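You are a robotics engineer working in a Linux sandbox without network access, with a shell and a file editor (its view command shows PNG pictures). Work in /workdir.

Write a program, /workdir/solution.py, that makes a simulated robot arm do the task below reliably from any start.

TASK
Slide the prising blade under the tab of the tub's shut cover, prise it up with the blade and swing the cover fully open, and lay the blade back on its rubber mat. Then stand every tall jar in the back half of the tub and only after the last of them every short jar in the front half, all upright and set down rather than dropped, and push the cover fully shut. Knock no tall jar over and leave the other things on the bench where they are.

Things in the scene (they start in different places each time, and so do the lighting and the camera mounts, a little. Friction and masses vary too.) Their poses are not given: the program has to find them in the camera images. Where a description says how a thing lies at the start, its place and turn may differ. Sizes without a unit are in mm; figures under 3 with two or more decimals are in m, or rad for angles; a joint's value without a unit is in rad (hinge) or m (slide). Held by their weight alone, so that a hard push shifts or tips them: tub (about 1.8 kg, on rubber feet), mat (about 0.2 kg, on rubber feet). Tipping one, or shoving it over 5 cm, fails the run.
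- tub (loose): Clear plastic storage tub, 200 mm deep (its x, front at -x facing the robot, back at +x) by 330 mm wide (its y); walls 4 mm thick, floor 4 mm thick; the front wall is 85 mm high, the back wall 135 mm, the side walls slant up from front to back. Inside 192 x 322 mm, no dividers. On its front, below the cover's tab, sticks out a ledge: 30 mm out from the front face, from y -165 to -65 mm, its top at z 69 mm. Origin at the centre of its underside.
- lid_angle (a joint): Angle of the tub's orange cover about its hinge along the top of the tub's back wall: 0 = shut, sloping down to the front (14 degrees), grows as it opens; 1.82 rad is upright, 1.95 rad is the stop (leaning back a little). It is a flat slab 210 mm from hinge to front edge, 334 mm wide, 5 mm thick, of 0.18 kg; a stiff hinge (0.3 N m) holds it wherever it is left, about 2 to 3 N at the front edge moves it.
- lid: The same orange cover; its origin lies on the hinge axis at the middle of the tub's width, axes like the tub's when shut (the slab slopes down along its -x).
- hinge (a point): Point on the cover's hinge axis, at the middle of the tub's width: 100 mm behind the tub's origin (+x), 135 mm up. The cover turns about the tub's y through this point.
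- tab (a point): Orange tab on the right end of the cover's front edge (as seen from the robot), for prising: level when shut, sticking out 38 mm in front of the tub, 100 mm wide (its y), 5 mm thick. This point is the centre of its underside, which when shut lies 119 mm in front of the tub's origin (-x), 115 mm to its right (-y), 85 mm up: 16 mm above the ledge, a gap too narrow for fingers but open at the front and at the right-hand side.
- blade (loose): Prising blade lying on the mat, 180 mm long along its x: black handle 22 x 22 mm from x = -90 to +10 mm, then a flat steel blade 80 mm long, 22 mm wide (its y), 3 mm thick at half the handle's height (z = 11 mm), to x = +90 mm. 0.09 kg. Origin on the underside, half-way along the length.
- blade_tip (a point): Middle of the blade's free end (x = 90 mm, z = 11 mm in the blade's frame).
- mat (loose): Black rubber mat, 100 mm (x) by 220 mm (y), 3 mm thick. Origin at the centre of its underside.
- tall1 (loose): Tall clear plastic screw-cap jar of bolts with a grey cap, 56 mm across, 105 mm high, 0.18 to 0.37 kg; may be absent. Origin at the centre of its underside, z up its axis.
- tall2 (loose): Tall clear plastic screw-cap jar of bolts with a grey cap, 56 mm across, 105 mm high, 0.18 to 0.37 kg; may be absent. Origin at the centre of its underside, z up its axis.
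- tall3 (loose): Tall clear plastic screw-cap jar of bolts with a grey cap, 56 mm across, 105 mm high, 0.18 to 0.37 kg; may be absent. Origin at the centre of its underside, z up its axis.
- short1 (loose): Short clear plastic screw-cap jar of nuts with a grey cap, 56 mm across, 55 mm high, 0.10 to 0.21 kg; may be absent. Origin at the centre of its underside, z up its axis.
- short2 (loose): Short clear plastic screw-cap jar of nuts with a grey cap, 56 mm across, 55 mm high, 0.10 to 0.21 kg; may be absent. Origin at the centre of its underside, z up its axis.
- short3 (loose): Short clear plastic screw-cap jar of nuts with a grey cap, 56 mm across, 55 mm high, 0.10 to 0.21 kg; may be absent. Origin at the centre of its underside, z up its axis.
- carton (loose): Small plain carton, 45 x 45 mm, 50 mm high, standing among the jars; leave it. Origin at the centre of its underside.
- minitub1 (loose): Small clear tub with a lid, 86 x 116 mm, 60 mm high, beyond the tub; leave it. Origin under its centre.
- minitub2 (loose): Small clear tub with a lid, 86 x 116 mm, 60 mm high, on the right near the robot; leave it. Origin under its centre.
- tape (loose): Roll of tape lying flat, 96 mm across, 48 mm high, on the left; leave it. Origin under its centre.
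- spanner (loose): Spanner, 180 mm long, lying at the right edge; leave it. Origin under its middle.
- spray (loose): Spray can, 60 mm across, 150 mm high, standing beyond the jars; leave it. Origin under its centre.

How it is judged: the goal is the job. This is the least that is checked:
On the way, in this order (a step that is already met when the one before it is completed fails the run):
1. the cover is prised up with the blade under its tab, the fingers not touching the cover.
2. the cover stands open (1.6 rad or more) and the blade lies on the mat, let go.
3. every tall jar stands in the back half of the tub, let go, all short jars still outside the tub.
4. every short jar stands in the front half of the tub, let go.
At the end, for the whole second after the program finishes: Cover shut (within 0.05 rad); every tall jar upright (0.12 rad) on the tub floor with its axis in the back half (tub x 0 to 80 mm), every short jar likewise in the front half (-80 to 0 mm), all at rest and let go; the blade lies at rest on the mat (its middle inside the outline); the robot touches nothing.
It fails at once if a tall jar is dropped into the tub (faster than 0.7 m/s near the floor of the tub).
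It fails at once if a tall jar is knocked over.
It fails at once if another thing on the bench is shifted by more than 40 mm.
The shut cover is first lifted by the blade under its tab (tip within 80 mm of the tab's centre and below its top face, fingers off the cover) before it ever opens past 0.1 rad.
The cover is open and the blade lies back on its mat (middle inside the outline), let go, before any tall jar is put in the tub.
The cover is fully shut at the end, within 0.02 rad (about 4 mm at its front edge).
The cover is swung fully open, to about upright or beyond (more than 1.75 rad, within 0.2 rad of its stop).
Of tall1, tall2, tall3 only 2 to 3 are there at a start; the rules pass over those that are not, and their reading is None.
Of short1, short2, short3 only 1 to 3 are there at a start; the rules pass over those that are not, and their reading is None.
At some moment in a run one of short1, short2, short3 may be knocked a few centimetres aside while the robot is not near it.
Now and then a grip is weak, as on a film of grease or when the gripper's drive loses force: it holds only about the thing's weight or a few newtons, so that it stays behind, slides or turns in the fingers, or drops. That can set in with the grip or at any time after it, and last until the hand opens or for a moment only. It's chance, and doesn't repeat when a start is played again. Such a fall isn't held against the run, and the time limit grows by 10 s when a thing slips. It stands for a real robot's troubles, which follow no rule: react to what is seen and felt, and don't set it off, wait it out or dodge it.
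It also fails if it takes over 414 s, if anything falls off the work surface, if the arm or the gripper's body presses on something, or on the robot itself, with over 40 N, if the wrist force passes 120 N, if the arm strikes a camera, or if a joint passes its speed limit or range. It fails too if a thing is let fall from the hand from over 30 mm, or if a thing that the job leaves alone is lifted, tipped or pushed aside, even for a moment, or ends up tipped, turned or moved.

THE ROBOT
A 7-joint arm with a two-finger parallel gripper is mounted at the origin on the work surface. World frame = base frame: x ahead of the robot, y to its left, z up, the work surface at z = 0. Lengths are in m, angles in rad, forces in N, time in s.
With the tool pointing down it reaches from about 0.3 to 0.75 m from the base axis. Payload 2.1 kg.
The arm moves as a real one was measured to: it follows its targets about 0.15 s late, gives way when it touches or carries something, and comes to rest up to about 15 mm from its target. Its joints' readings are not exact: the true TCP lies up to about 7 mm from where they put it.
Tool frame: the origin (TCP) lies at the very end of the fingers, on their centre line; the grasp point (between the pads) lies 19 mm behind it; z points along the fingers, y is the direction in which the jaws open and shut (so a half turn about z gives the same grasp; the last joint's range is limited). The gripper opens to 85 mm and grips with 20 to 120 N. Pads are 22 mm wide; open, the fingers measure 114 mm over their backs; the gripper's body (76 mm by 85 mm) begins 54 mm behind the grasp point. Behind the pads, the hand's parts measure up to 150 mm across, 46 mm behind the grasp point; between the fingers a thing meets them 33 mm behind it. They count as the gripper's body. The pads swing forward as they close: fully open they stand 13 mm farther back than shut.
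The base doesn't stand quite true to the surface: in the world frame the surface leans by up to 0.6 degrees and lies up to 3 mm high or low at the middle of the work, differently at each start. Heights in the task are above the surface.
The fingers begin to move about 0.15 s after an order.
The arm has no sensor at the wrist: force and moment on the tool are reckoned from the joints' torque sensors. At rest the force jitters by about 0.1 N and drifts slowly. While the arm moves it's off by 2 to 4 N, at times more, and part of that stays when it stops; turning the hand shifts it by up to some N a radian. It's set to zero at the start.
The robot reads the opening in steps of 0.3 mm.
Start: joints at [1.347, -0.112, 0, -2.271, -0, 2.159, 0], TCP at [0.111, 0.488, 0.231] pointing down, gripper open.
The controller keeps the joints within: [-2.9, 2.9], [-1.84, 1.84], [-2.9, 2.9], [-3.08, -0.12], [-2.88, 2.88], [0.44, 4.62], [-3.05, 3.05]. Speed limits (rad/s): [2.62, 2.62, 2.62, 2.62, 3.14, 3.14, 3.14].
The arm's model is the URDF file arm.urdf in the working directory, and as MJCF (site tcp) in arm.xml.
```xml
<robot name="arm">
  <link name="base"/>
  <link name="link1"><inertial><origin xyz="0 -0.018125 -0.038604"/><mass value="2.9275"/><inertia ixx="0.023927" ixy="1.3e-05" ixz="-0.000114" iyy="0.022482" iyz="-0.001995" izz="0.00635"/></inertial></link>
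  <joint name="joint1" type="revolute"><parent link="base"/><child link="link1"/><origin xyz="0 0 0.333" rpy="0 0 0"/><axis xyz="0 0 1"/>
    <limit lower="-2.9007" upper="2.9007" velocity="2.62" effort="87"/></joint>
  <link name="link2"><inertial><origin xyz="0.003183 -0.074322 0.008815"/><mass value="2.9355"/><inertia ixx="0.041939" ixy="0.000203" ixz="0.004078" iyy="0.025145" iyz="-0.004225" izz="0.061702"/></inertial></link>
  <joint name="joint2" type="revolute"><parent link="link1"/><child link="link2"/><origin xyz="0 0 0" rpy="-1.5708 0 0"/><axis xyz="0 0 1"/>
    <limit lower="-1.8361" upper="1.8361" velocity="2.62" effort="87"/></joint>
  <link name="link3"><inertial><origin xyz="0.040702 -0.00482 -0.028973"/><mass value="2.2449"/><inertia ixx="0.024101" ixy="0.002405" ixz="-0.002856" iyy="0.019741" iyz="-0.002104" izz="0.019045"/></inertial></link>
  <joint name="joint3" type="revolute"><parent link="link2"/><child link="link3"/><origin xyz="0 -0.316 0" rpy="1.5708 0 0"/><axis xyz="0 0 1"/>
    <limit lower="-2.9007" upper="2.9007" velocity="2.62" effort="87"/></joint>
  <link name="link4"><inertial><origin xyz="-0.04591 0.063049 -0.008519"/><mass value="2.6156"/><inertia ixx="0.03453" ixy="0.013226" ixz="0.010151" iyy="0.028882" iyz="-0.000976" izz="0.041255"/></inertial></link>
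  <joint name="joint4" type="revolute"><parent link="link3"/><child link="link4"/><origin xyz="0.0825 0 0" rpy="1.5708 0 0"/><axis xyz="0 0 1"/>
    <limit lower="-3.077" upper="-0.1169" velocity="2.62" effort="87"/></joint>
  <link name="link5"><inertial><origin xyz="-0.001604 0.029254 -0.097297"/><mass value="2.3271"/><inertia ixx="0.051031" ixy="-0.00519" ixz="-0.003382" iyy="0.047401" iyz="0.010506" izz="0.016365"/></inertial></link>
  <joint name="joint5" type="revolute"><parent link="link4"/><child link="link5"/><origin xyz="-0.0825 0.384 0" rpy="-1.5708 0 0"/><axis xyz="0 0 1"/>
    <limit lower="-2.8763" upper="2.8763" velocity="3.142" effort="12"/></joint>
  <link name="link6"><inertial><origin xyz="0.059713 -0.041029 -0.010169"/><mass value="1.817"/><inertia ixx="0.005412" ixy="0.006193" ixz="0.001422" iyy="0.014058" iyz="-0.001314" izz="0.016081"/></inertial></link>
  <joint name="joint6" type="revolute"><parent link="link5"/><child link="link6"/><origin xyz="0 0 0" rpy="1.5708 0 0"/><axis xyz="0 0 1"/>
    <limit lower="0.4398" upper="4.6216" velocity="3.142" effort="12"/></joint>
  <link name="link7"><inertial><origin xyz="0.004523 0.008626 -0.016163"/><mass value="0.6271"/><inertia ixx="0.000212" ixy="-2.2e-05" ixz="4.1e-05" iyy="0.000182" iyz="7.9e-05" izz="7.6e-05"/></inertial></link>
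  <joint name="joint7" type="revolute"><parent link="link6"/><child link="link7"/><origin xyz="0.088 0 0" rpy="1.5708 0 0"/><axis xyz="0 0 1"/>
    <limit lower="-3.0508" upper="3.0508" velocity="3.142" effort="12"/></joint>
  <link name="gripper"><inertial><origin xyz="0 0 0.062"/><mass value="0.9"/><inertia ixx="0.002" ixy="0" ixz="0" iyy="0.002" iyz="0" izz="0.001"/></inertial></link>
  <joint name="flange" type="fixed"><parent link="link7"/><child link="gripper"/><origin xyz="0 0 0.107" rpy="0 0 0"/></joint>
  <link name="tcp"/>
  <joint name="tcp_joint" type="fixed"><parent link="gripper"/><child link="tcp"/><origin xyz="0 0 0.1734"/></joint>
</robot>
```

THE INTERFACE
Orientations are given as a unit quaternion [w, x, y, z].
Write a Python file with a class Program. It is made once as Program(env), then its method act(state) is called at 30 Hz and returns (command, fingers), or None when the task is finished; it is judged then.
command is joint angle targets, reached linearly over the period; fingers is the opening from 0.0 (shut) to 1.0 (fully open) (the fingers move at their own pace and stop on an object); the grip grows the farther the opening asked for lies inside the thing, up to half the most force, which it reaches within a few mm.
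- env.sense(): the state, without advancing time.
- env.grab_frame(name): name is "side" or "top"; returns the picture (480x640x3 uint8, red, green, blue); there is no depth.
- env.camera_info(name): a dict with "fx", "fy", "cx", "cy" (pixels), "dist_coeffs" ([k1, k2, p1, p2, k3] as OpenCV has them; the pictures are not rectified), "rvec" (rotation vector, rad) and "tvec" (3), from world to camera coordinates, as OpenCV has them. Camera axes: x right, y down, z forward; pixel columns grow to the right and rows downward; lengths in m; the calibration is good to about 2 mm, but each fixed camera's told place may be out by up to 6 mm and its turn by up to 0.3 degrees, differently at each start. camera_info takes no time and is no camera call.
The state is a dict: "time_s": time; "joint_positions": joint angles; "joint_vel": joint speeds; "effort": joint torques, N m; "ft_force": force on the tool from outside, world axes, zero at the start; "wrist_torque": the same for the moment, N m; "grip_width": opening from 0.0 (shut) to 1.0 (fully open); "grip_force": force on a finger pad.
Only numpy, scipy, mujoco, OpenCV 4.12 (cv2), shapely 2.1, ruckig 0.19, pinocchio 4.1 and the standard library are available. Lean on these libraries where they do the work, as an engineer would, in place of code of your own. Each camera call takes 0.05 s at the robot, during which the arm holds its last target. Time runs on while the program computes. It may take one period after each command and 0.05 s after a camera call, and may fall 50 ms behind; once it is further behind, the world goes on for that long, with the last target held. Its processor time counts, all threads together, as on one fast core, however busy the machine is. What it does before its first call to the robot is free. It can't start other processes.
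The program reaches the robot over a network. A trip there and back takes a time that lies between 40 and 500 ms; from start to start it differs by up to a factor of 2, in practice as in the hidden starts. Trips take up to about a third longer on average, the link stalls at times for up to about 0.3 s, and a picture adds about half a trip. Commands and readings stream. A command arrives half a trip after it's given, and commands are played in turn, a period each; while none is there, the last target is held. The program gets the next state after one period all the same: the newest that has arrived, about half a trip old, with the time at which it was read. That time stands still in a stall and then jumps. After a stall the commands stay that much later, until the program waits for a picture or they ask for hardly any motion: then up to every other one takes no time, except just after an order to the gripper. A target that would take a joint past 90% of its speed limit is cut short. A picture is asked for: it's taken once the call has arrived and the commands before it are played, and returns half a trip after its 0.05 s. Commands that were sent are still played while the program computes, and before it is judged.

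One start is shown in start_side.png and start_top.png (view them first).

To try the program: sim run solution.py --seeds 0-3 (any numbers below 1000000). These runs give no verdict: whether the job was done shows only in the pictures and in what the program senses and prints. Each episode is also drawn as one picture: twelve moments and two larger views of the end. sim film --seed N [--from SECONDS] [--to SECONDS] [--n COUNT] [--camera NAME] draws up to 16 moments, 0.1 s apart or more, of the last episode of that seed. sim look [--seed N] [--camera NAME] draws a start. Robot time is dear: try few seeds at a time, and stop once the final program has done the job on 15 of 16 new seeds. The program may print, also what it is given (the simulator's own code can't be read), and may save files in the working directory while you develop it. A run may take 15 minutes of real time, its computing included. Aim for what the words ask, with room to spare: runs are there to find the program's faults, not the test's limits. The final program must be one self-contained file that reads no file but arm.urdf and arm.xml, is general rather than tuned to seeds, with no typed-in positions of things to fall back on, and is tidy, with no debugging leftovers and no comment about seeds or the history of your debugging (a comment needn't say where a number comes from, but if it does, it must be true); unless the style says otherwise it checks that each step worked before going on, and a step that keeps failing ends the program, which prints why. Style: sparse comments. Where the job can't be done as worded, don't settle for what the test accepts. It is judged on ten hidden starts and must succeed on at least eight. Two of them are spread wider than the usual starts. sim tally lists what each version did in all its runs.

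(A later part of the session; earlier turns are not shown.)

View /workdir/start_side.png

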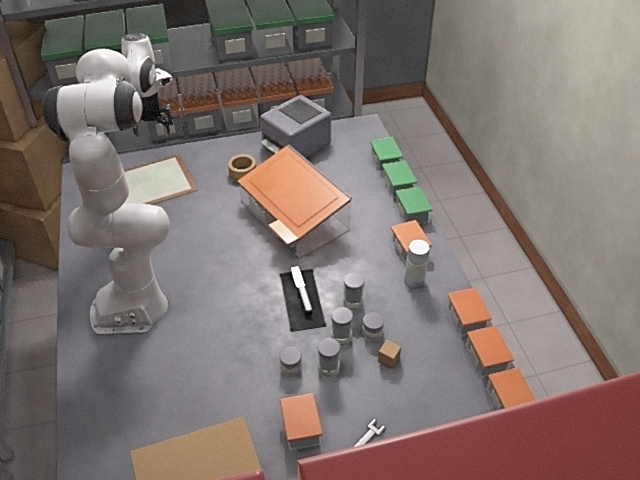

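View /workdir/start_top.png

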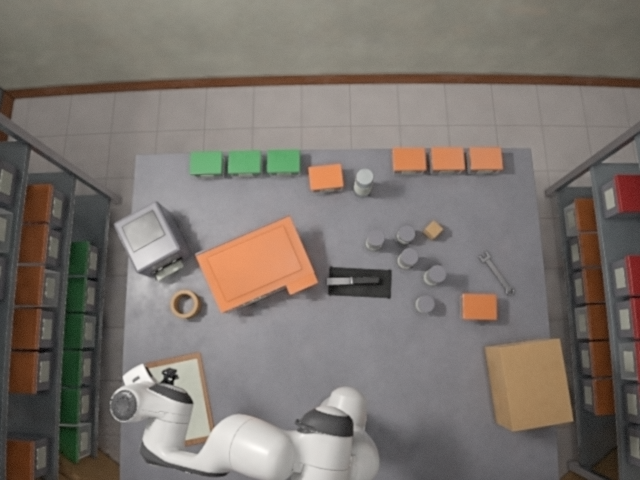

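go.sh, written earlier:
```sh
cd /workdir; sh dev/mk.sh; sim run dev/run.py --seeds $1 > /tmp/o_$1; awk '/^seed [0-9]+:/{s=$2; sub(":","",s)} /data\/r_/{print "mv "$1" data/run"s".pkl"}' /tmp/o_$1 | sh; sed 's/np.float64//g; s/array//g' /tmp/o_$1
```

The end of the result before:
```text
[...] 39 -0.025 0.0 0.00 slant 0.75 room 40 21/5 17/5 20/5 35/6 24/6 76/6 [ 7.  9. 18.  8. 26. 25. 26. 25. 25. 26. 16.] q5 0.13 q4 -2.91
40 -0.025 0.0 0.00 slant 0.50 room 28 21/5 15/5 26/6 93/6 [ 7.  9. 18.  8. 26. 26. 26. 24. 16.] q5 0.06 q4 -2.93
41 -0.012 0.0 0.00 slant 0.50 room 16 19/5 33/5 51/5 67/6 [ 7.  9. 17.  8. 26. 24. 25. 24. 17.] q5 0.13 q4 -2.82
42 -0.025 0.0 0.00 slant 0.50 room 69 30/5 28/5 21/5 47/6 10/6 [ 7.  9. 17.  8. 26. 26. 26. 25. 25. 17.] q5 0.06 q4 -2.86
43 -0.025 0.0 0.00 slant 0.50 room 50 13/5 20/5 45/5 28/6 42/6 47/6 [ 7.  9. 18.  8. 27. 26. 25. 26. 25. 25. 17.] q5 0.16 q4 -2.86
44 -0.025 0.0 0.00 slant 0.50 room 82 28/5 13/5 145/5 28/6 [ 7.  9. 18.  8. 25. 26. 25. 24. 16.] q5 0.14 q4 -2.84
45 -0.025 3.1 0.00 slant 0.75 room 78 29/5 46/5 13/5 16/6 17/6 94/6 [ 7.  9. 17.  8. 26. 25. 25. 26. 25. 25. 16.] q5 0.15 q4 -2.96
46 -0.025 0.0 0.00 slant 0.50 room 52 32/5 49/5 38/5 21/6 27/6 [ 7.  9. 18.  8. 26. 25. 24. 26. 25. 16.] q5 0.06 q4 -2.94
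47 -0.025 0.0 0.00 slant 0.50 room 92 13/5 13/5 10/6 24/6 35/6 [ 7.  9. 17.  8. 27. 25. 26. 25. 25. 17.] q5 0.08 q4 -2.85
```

```bash
cd /workdir; time sh dev/go.sh 0-1
```

```text
seed 0: ran (184.33 s, 6.62 s of it while the program computed)
  peaks (forces smoothed over 0.04 s; joint_speed as a share of its limit): {'wrist_N': 19.08, 'joint_speed': 0.47}
  printed:
    data/r_5630126.pkl
    18 calibrate  (([ -0.6,  -0.3,  -1.6,   3.8,   8.2, -10.9,   0. ]), ([0.126, 0.11 , 0.126, 0.379, 0.295, 0.609, 0.174, 0.35 , 0.444]))
    30 feel_bench  ((4.7), ([0.515, 0.232, 0.   , 0.25 ]), 'T(618,-335)19 T(366,-280)10 S(446,-409)7')
    43 take_blade True (BladeGrip(along=-0.025, turn=0, tilt=0, height=(0.0033194480114677218)), (4.8), (20.6))
    61 prise  1.0
    71 lay_blade  11.2
    74 look  ('1.872', 'T(617,-334)19 T(362,-279)8 S(461,-457)3')
    87 take_jar True ((54.3), 65)
    104 stand_jar True ((0.105, (0.048, 0.08)), (79.8))
    107 look  ('1.871', 'Tin(50,87)17 T(362,-280)9 S(461,-457)4')
    116 take_jar True ((54.3), 64)
    131 stand_jar True ((0.105, (0.048, -0.08)), (78.6))
    134 look  ('1.871', 'Tin(50,87)17 Tin(51,-74)16 S(462,-457)4')
    146 take_jar True ((54.0), 64)
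    161 stand_jar True ((0.055, (-0.045, 0.08)), (35.8))
    164 look  ('1.871', 'Tin(50,87)17 Tin(51,-74)15 Sin(-46,86)15')
    181 look  ('0.013', '')
    181 shut_cover  ((99.6), (0.014))
    END 181
seed 1: ran (258.61 s, 9.15 s of it while the program computed)
  peaks (forces smoothed over 0.04 s; joint_speed as a share of its limit): {'wrist_N': 19.31, 'joint_speed': 0.53}
  printed:
    data/r_5561368.pkl
    19 calibrate  (([ 0.7,  0.9,  0.1,  2.3,  9.8, -9.8,  0. ]), ([0.105, 0.036, 0.08 , 0.152, 0.169, 0.441, 0.076, 0.173, 0.201]))
    31 feel_bench  ((1.9), ([ 0.489,  0.249, -0.   ,  0.484]), 'T(676,-238)19 S(466,-477)17 T(552,-324)13 S(410,-278)8 S(340,-332)7')
    44 take_blade True (BladeGrip(along=-0.04, turn=0, tilt=0, height=(0.002406302908486844)), (2.4), (20.6))
    63 prise  0.75
    73 lay_blade  8.3
    77 look  ('1.888', 'S(466,-476)20 T(676,-237)15 S(340,-330)10 S(372,-222)10 T(550,-323)1')
    88 take_jar True ((54.3), 65)
    105 stand_jar True ((0.105, (0.048, 0.08)), (76.8))
    107 look  ('1.888', 'S(466,-476)19 Tin(49,85)11 S(372,-221)10 S(340,-330)8 T(551,-323)3 T(564,592)-2')
    117 take_jar True ((54.3), 66)
    135 stand_jar True ((0.105, (0.048, -0.08)), (74.2))
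    137 look  ('1.888', 'S(466,-476)19 Tin(52,-77)13 Tin(49,84)11 S(372,-221)10 S(340,-330)7')
    149 take_jar True ((55.6), 4)
    150 stand_jar False ((0.055, (-0.045, 0.08)), (74.2))
    153 look  ('1.887', 'S(470,-473)18 Tin(52,-78)14 Tin(49,84)11 S(372,-221)10 S(340,-330)9')
    164 take_jar True ((54.0), 64)
    180 stand_jar True ((0.055, (-0.045, 0.08)), (30.5))
    183 look  ('1.888', 'Tin(52,-77)14 Sin(-37,84)13 Tin(50,84)12 S(372,-221)10 S(340,-330)9')
    193 take_jar True ((54.0), 64)
    207 stand_jar True ((0.055, (-0.045, -0.08)), (30.3))
    210 look  ('1.887', 'Sin(-38,84)14 Tin(51,-75)13 Tin(49,84)11 Sin(-42,-77)11 S(340,-330)10')
    220 take_jar True ((54.3), 65)
    235 stand_jar True ((0.055, (-0.045, 0)), (29.5))
    238 look  ('1.887', 'Sin(-39,3)14 Sin(-38,84)13 Tin(52,-77)13 Sin(-42,-77)11 Tin(49,84)10')
    255 look  ('0.006', '')
    255 shut_cover  ((98.2), (0.003))
    END 255
seed 0 drawn, picture: /workdir/pics/film_55_0.png
seed 1 drawn, picture: /workdir/pics/film_55_1.png
2 run

real	8m30.141s
user	0m0.099s
sys	0m0.030s
```

View /workdir/pics/film_55_1.png

```bash
cd /workdir; cat > dev/lp.py <<'E'
import sys;sys.path.insert(0,'dev')
import pickle,numpy as np
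from plot import plot
rows=[]
for a in sys.argv[1:]:
    s,t0,t1=a.split(':');d=pickle.load(open(f'data/run{s}.pkl','rb'));L=[l for l in d['log'] if float(t0)<=l[0]['time_s']<=float(t1)]
    t=np.array([l[0]['time_s'] for l in L]);F=np.array([l[0]['ft_force'] for l in L]);P=np.array([l[2] for l in L]);H=np.array([l[1] for l in L]);M=np.array([l[0]['wrist_torque'] for l in L])
    rows+=[(a+' F',[(t,F[:,i]) for i in range(3)]),('M',[(t,M[:,i]) for i in range(3)]),('tcp z',[(t,P[:,2]),(t,H[:,2])]),('err',[(t,np.clip(P[:,i]-H[:,i],-.01,.01)) for i in range(3)]),('width mm, gripF',[(t,np.array([l[0]['grip_width']*85 for l in L])),(t,np.array([l[0]['grip_force'] for l in L]))])]
plot(rows,H=160 if len(rows)>5 else 220)
E
python dev/lp.py 1:36:75 1:143:181; sim film --seed 1 --from 50 --to 62 --n 8 --camera side
```

View /tmp/T.png

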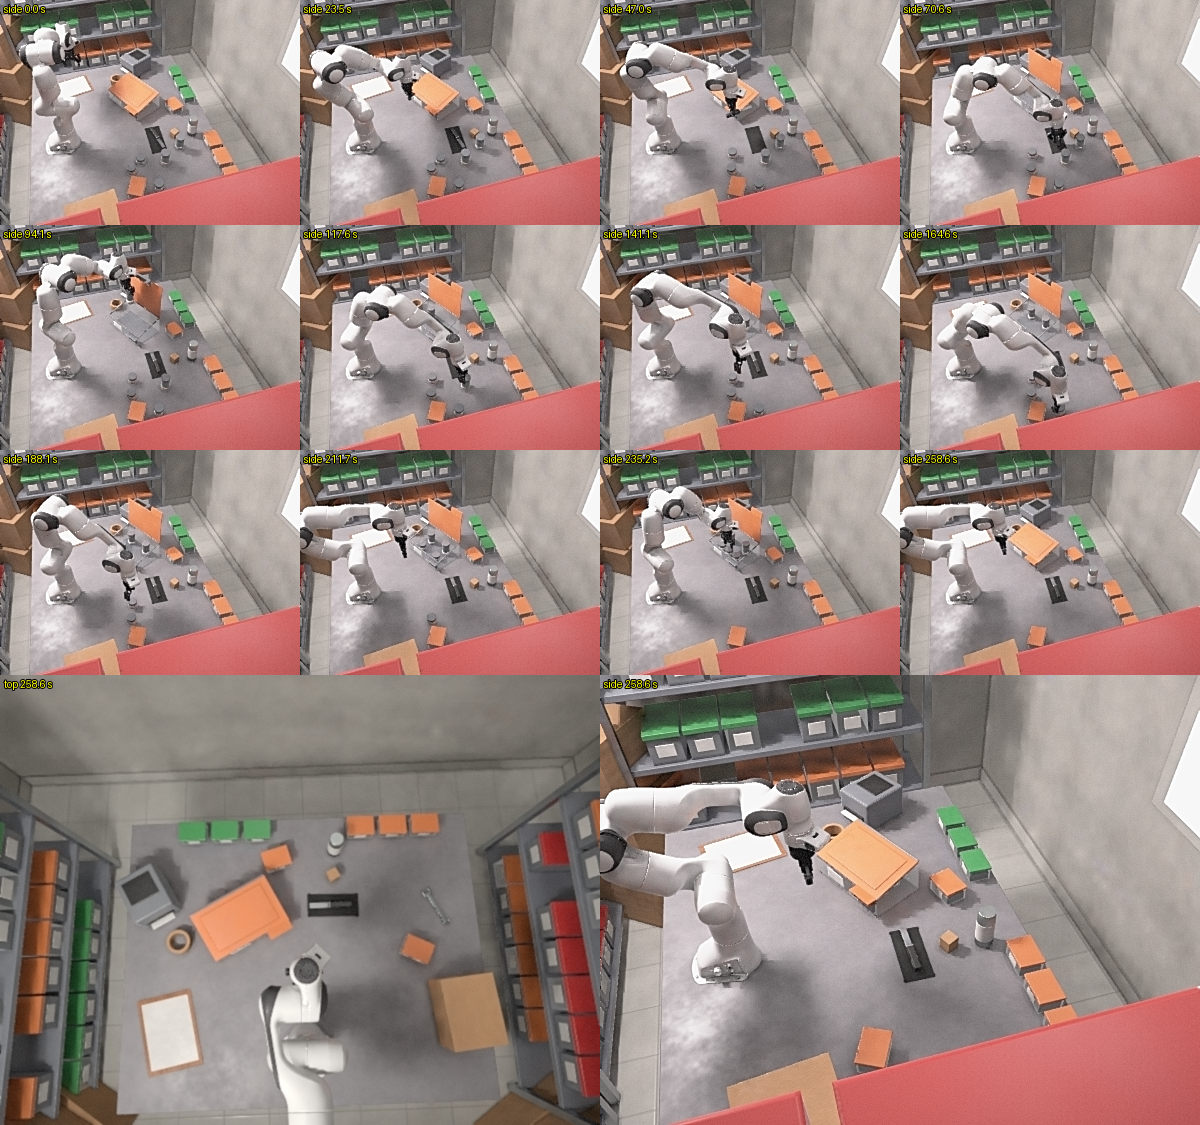

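```text
picture: /workdir/pics/part_0_1.png
```

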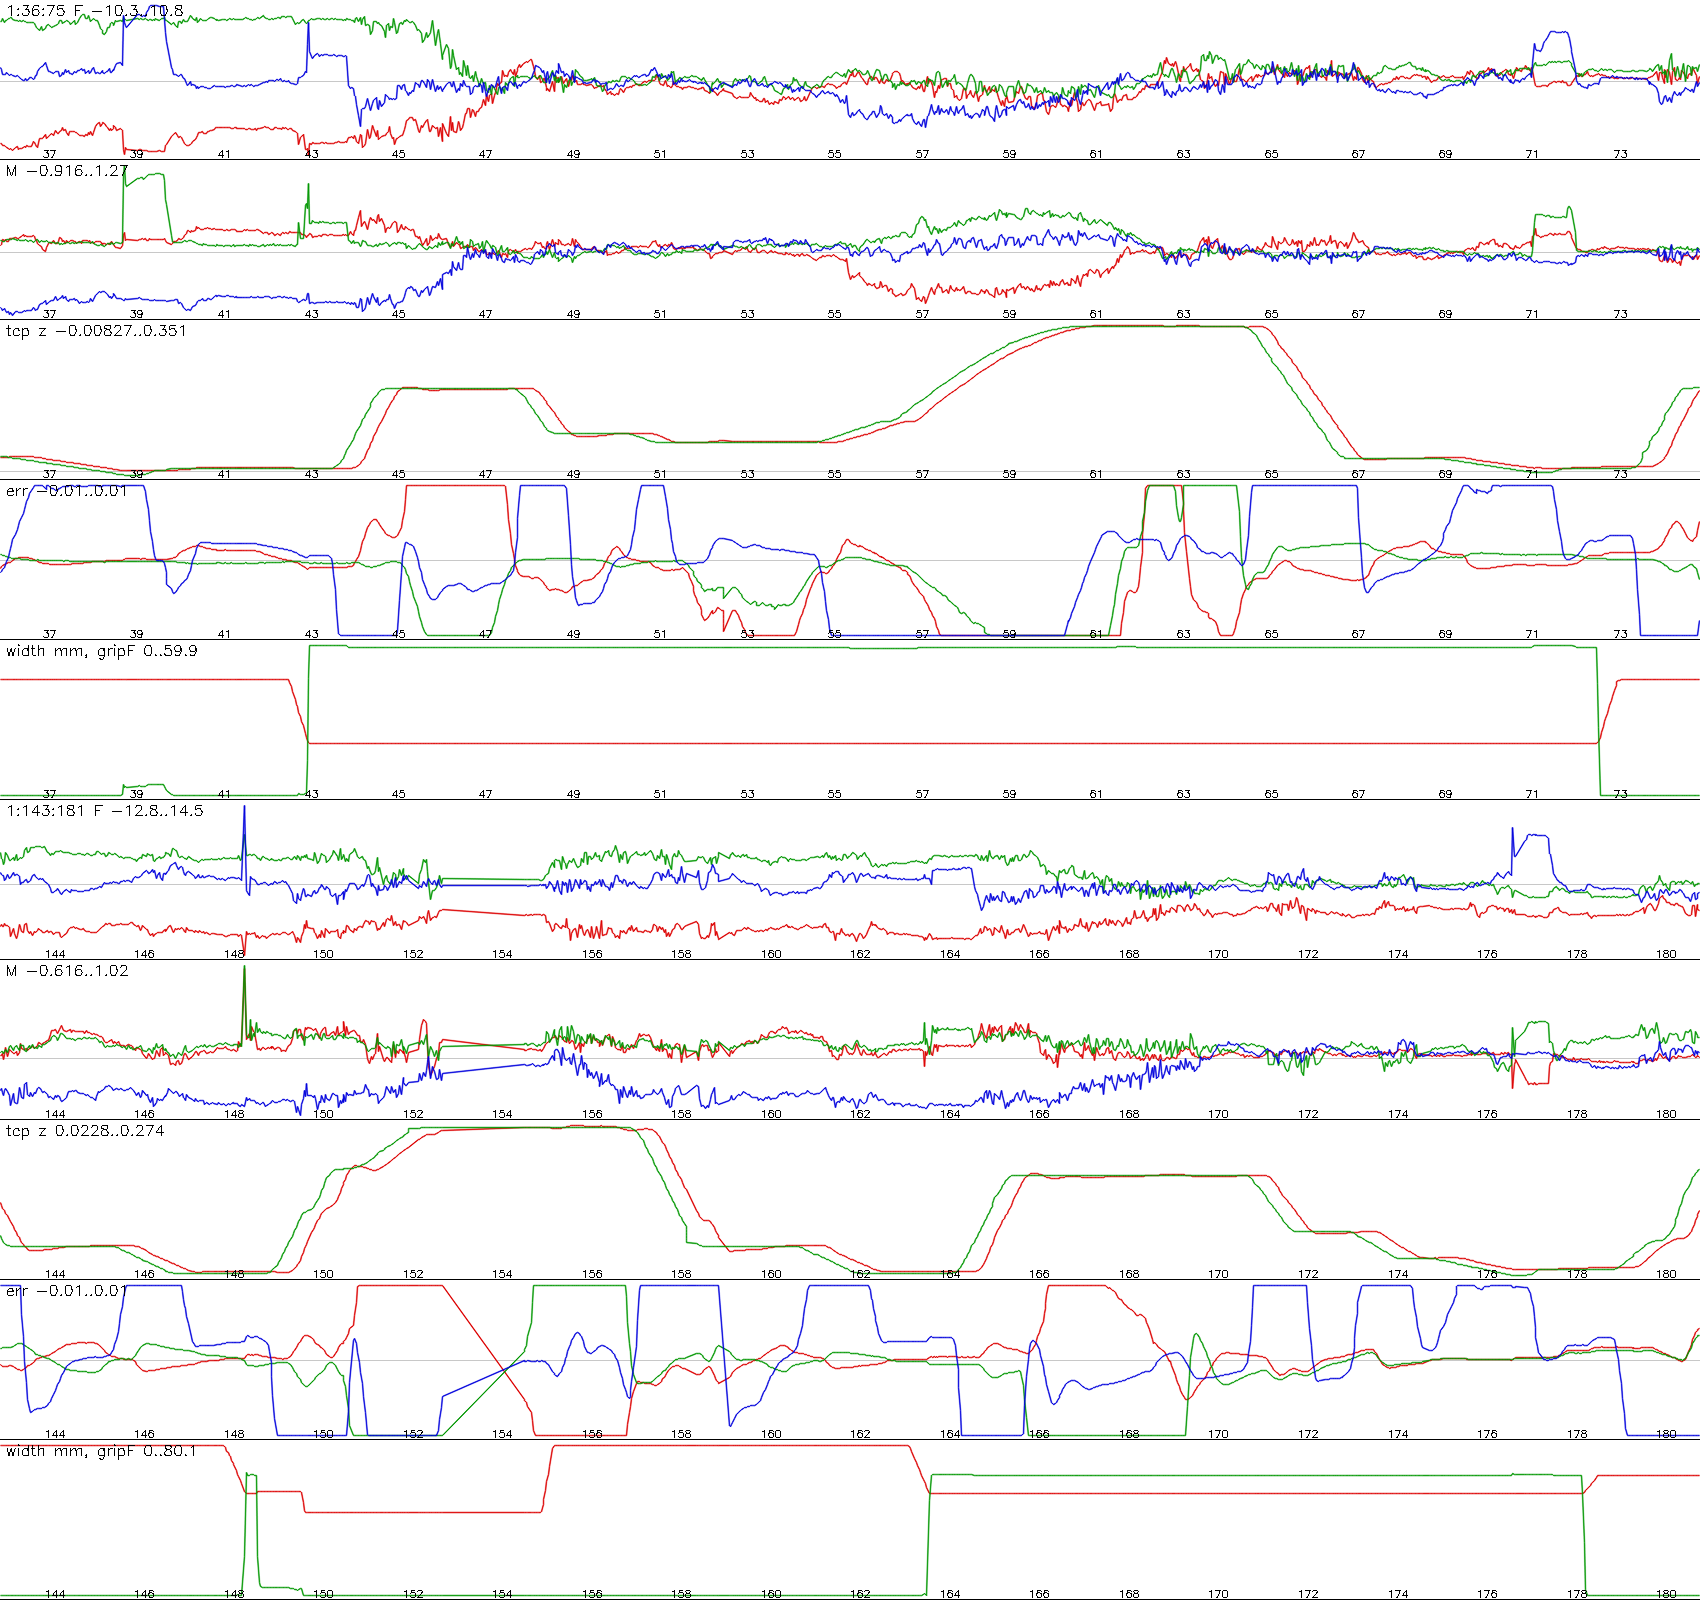

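```bash
cd /workdir; cat > dev/c5.py <<'E'
from off import *
k=Kinematics();DS=[]
def extra(Q,t,q,tt):
    bl=np.zeros(7);n=np.searchsorted(t,tt)
    for a,b in zip(Q[max(0,n-900):n],Q[max(0,n-900)+1:n+1]):bl=np.clip(bl+(b-a)/.004,-1,1)
    d=k.data;d.qpos[:]=q;d.qvel[:]=0;mujoco.mj_forward(k.model,d);return d.qfrc_bias.copy(),bl
for name in sys.argv[1:]:
    D=pickle.load(open(f'data/{name}.pkl','rb'));S=[];J=[]
    if name[0]=='e':
        log,ims,info=D;shots=[(n,st['time_s'],'calibrate',st['joint_positions'],[im[n]]) for i,(st,im) in enumerate(ims[:-1]) for n in im if i>(n=='side') and(n=='side' or abs(k.fk(st['joint_positions'])[1][2,2])<.8)]
    else:log,shots,info=D['log'],D['shots'],D['info']
    cams={n:Camera(info[n],17) for n in('top','side')}
    Q=np.array([l[0]['joint_positions'] for l in log]);t=np.array([l[0]['time_s'] for l in log])
    for n in cams:
        sh=[s for s in shots if s[0]==n and s[2]=='calibrate'];tt={s[3].tobytes():s[1] for s in sh}
        S+=[(c,q,px,*extra(Q,t,q,tt[q.tobytes()])) for c,q,px in sight_fingers(k,[(View(cams[n],s[4]),s[3]) for s in sh])]
    if name[0]=='r':
        c=Camera(info['top'],17);c.centre,c.rotation=D['cams']['top']
        for i in range(1,len(log)):
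            if log[i][4]=='stand_jar' and log[i][3]>.0565 and log[i-1][3]<=.0565:
                q=Q[i];k.offset=D['off'];p,R=k.fk(q);k.offset=np.zeros(7);h=.105 if p[2]>.06 else .055
                v=View(c,[s for s in shots if s[0]=='top' and s[1]>t[i]][0][4]);cap=centre_caps(v,np.array([[*p[:2],D['floor']+.004+h]]),[(.014,.002),(.0015,.0005)])[0][0]
                J.append((cams['top'],q,c.project(cap),cap[2],*extra(Q,t,q,t[i])))
    DS.append((cams,S,J))
def solve(sh,own,sag,lash,usej,tcp=1e-9):
    g=np.r_[[sh]*7,[sag]*7,[lash]*7,[tcp]*3];o=np.r_[np.tile([.0035]*3+[.003]*3,2),np.broadcast_to(own,7)];spread=np.r_[g,np.tile(o,len(DS))]
    def miss(x):
        m=[];mj=[]
        for (cams,S,J),y in zip(DS,x[24:].reshape(-1,19)):
            for c,ch in zip(cams.values(),y[:12].reshape(2,6)):c.correct(ch)
            f=lambda q,g,b:k.fk(q+y[12:]+x[:7]-x[7:14]*g-x[14:21]*b)
            for c,q,px,g_,b in S:p,R=f(q,g_,b);m+=list(c.project(p+R@x[21:24])-px)
            for c,q,px,z,g_,b in J:
                p,R=f(q,g_,b);r=c.rotation.T@np.linalg.solve(c.matrix,[*px,1]);P=c.centre+r*(z-c.centre[2])/r[2];mj.append((P-p)@R[:,1]*-1e3)
        return np.array(m),np.array(mj)
    def res(x):m,mj=miss(x);return np.r_[m/.3,mj*usej/.8,x/spread]
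    r=least_squares(res,0*spread,x_scale=spread);m,mj=miss(r.x);x=r.x
    print((sh,own,sag,lash,usej),'cost %.1f rms %.2f'%(r.cost,m.std()),'jar',mj.round(1),'\n  shared',x[:7]*1e3,'sag',x[7:14]*1e4,'lash',x[14:21]*1e3,x[21:24]*1e3,'\n  own',x[24:].reshape(-1,19)[:,12:].round(4).tolist() if 0 else (x[24:].reshape(-1,19)[:,[12,13,15,16,17]]*1e3).round().tolist())
e=1e-9
for a in[(e,[.004]*4+[.009]*3,e,e,0),(e,.02,e,e,0),(.02,e,e,e,0),(.02,.003,e,e,0),(.02,e,e,e,1),(.02,.003,e,e,1),(.02,.002,e,.003,1),(.02,.002,.0005,e,1),(.02,.002,.0005,.003,1,.003)]:solve(*a)
E
python dev/c5.py e2_1 e2_2 run0 run1
```

```text
(1e-09, [0.004, 0.004, 0.004, 0.004, 0.009, 0.009, 0.009], 1e-09, 1e-09, 0) cost 36.6 rms 0.17 jar [6.  4.5 4.9 4.4 2.7 3.5 2.5 2.4] 
  shared [ 0.  0.  0.  0.  0. -0.  0.] sag [ 0.  0.  0. -0. -0.  0. -0.] lash [ 0. -0.  0. -0. -0.  0.  0.] [-0. -0.  0.] 
  own [[2.0, 3.0, 3.0, 16.0, -8.0], [2.0, -1.0, 5.0, 16.0, -11.0], [-0.0, 0.0, 5.0, 7.0, -13.0], [1.0, 1.0, 3.0, 10.0, -11.0]]
(1e-09, 0.02, 1e-09, 1e-09, 0) cost 23.9 rms 0.15 jar [6.5 5.  5.3 4.4 2.7 3.5 2.5 2.4] 
  shared [ 0.  0. -0.  0.  0. -0.  0.] sag [ 0. -0.  0. -0. -0.  0.  0.] lash [ 0.  0. -0. -0.  0.  0. -0.] [0. 0. 0.] 
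  own [[2.0, 9.0, 8.0, 16.0, -9.0], [6.0, 1.0, 8.0, 16.0, -13.0], [5.0, 4.0, 11.0, 5.0, -18.0], [0.0, 6.0, 8.0, 9.0, -14.0]]
(0.02, 1e-09, 1e-09, 1e-09, 0) cost 31.3 rms 0.19 jar [4.6 3.3 3.6 3.5 2.  2.6 1.8 1.6] 
  shared [  5.06   4.37  -3.09   8.28  12.65 -12.9    0.  ] sag [-0. -0.  0.  0.  0. -0. -0.] lash [ 0.  0. -0. -0. -0. -0.  0.] [-0. -0.  0.] 
  own [[0.0, 0.0, -0.0, 0.0, -0.0], [0.0, -0.0, 0.0, 0.0, -0.0], [-0.0, -0.0, 0.0, -0.0, 0.0], [0.0, 0.0, -0.0, -0.0, 0.0]]
(0.02, 0.003, 1e-09, 1e-09, 0) cost 26.2 rms 0.16 jar [5.4 4.1 4.3 4.1 2.5 3.3 2.4 2.2] 
  shared [  5.24   4.48  -3.53   8.39  11.91 -13.11  -0.  ] sag [-0. -0.  0. -0.  0. -0. -0.] lash [ 0.  0. -0. -0. -0.  0. -0.] [-0. -0.  0.] 
  own [[1.0, 2.0, -1.0, 2.0, 1.0], [1.0, -1.0, 1.0, 2.0, -0.0], [-1.0, -1.0, 1.0, -3.0, -1.0], [-0.0, 0.0, -1.0, -2.0, -0.0]]
(0.02, 1e-09, 1e-09, 1e-09, 1) cost 42.4 rms 0.22 jar [ 1.4  0.8  0.2  1.3  0.2  0.2 -0.1 -0.5] 
  shared [ -4.24   5.96   6.69   9.33  14.74 -11.44  -5.4 ] sag [-0. -0.  0.  0.  0. -0. -0.] lash [-0.  0.  0. -0. -0. -0.  0.] [-0.  0.  0.] 
  own [[0.0, 0.0, -0.0, 0.0, -0.0], [0.0, -0.0, 0.0, 0.0, -0.0], [-0.0, -0.0, 0.0, -0.0, 0.0], [0.0, -0.0, -0.0, -0.0, 0.0]]
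(0.02, 0.003, 1e-09, 1e-09, 1) cost 39.4 rms 0.21 jar [ 1.4  0.8  0.   1.3  0.3  0.2 -0.1 -0.5] 
  shared [ -4.66   5.88   6.93   9.5   14.55 -11.31  -5.39] sag [-0. -0.  0.  0.  0. -0. -0.] lash [-0.  0.  0. -0. -0. -0. -0.] [-0.  0.  0.] 
  own [[1.0, 2.0, -1.0, 1.0, 0.0], [1.0, -1.0, 1.0, 1.0, -1.0], [-1.0, -1.0, 1.0, -0.0, 0.0], [-0.0, -0.0, -0.0, -1.0, 0.0]]
(0.02, 0.002, 1e-09, 0.003, 1) cost 37.4 rms 0.20 jar [ 1.3  0.6  0.2  1.1  0.4  0.2 -0.2 -0.4] 
  shared [ -3.27   8.39   6.46  10.47  14.06 -11.48  -7.43] sag [-0.  0. -0.  0.  0. -0. -0.] lash [-0.11 -0.03  0.42 -0.73 -1.78 -1.22  0.  ] [-0.  0.  0.] 
  own [[0.0, 1.0, -1.0, 0.0, 0.0], [0.0, -1.0, 0.0, 0.0, -1.0], [-1.0, -0.0, 1.0, -0.0, 0.0], [0.0, 0.0, -0.0, -0.0, 0.0]]
(0.02, 0.002, 0.0005, 1e-09, 1) cost 37.4 rms 0.20 jar [ 1.2  0.7 -0.1  1.1  0.3  0.1 -0.1 -0.5] 
  shared [-1.86 16.83  4.7  16.94 16.8  -6.8  -4.85] sag [-0.   -1.67  0.55  3.53  0.36 -0.81 -0.  ] lash [-0.  0.  0. -0. -0.  0. -0.] [-0.  0.  0.] 
  own [[0.0, 1.0, -1.0, 1.0, 0.0], [0.0, -1.0, 0.0, 1.0, -1.0], [-1.0, -0.0, 1.0, -0.0, 0.0], [0.0, 0.0, -0.0, -1.0, 0.0]]
(0.02, 0.002, 0.0005, 0.003, 1) cost 31.0 rms 0.18 jar [ 0.9  0.2  0.2  0.8  0.5  0.2 -0.4 -0.6] 
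  shared [ 0.19 11.25  4.33  8.09 16.18 -3.32 -5.65] sag [-0.   -0.02 -0.01 -0.13  0.14  0.01 -0.  ] lash [-0.5   0.11  0.21 -0.74 -1.82 -0.8  -0.01] [-0.85  0.15  2.43] 
  own [[0.0, 1.0, -1.0, 0.0, 1.0], [0.0, -1.0, 1.0, 0.0, -0.0], [-1.0, -0.0, 1.0, -0.0, -0.0], [0.0, 1.0, -0.0, -0.0, -0.0]]
```

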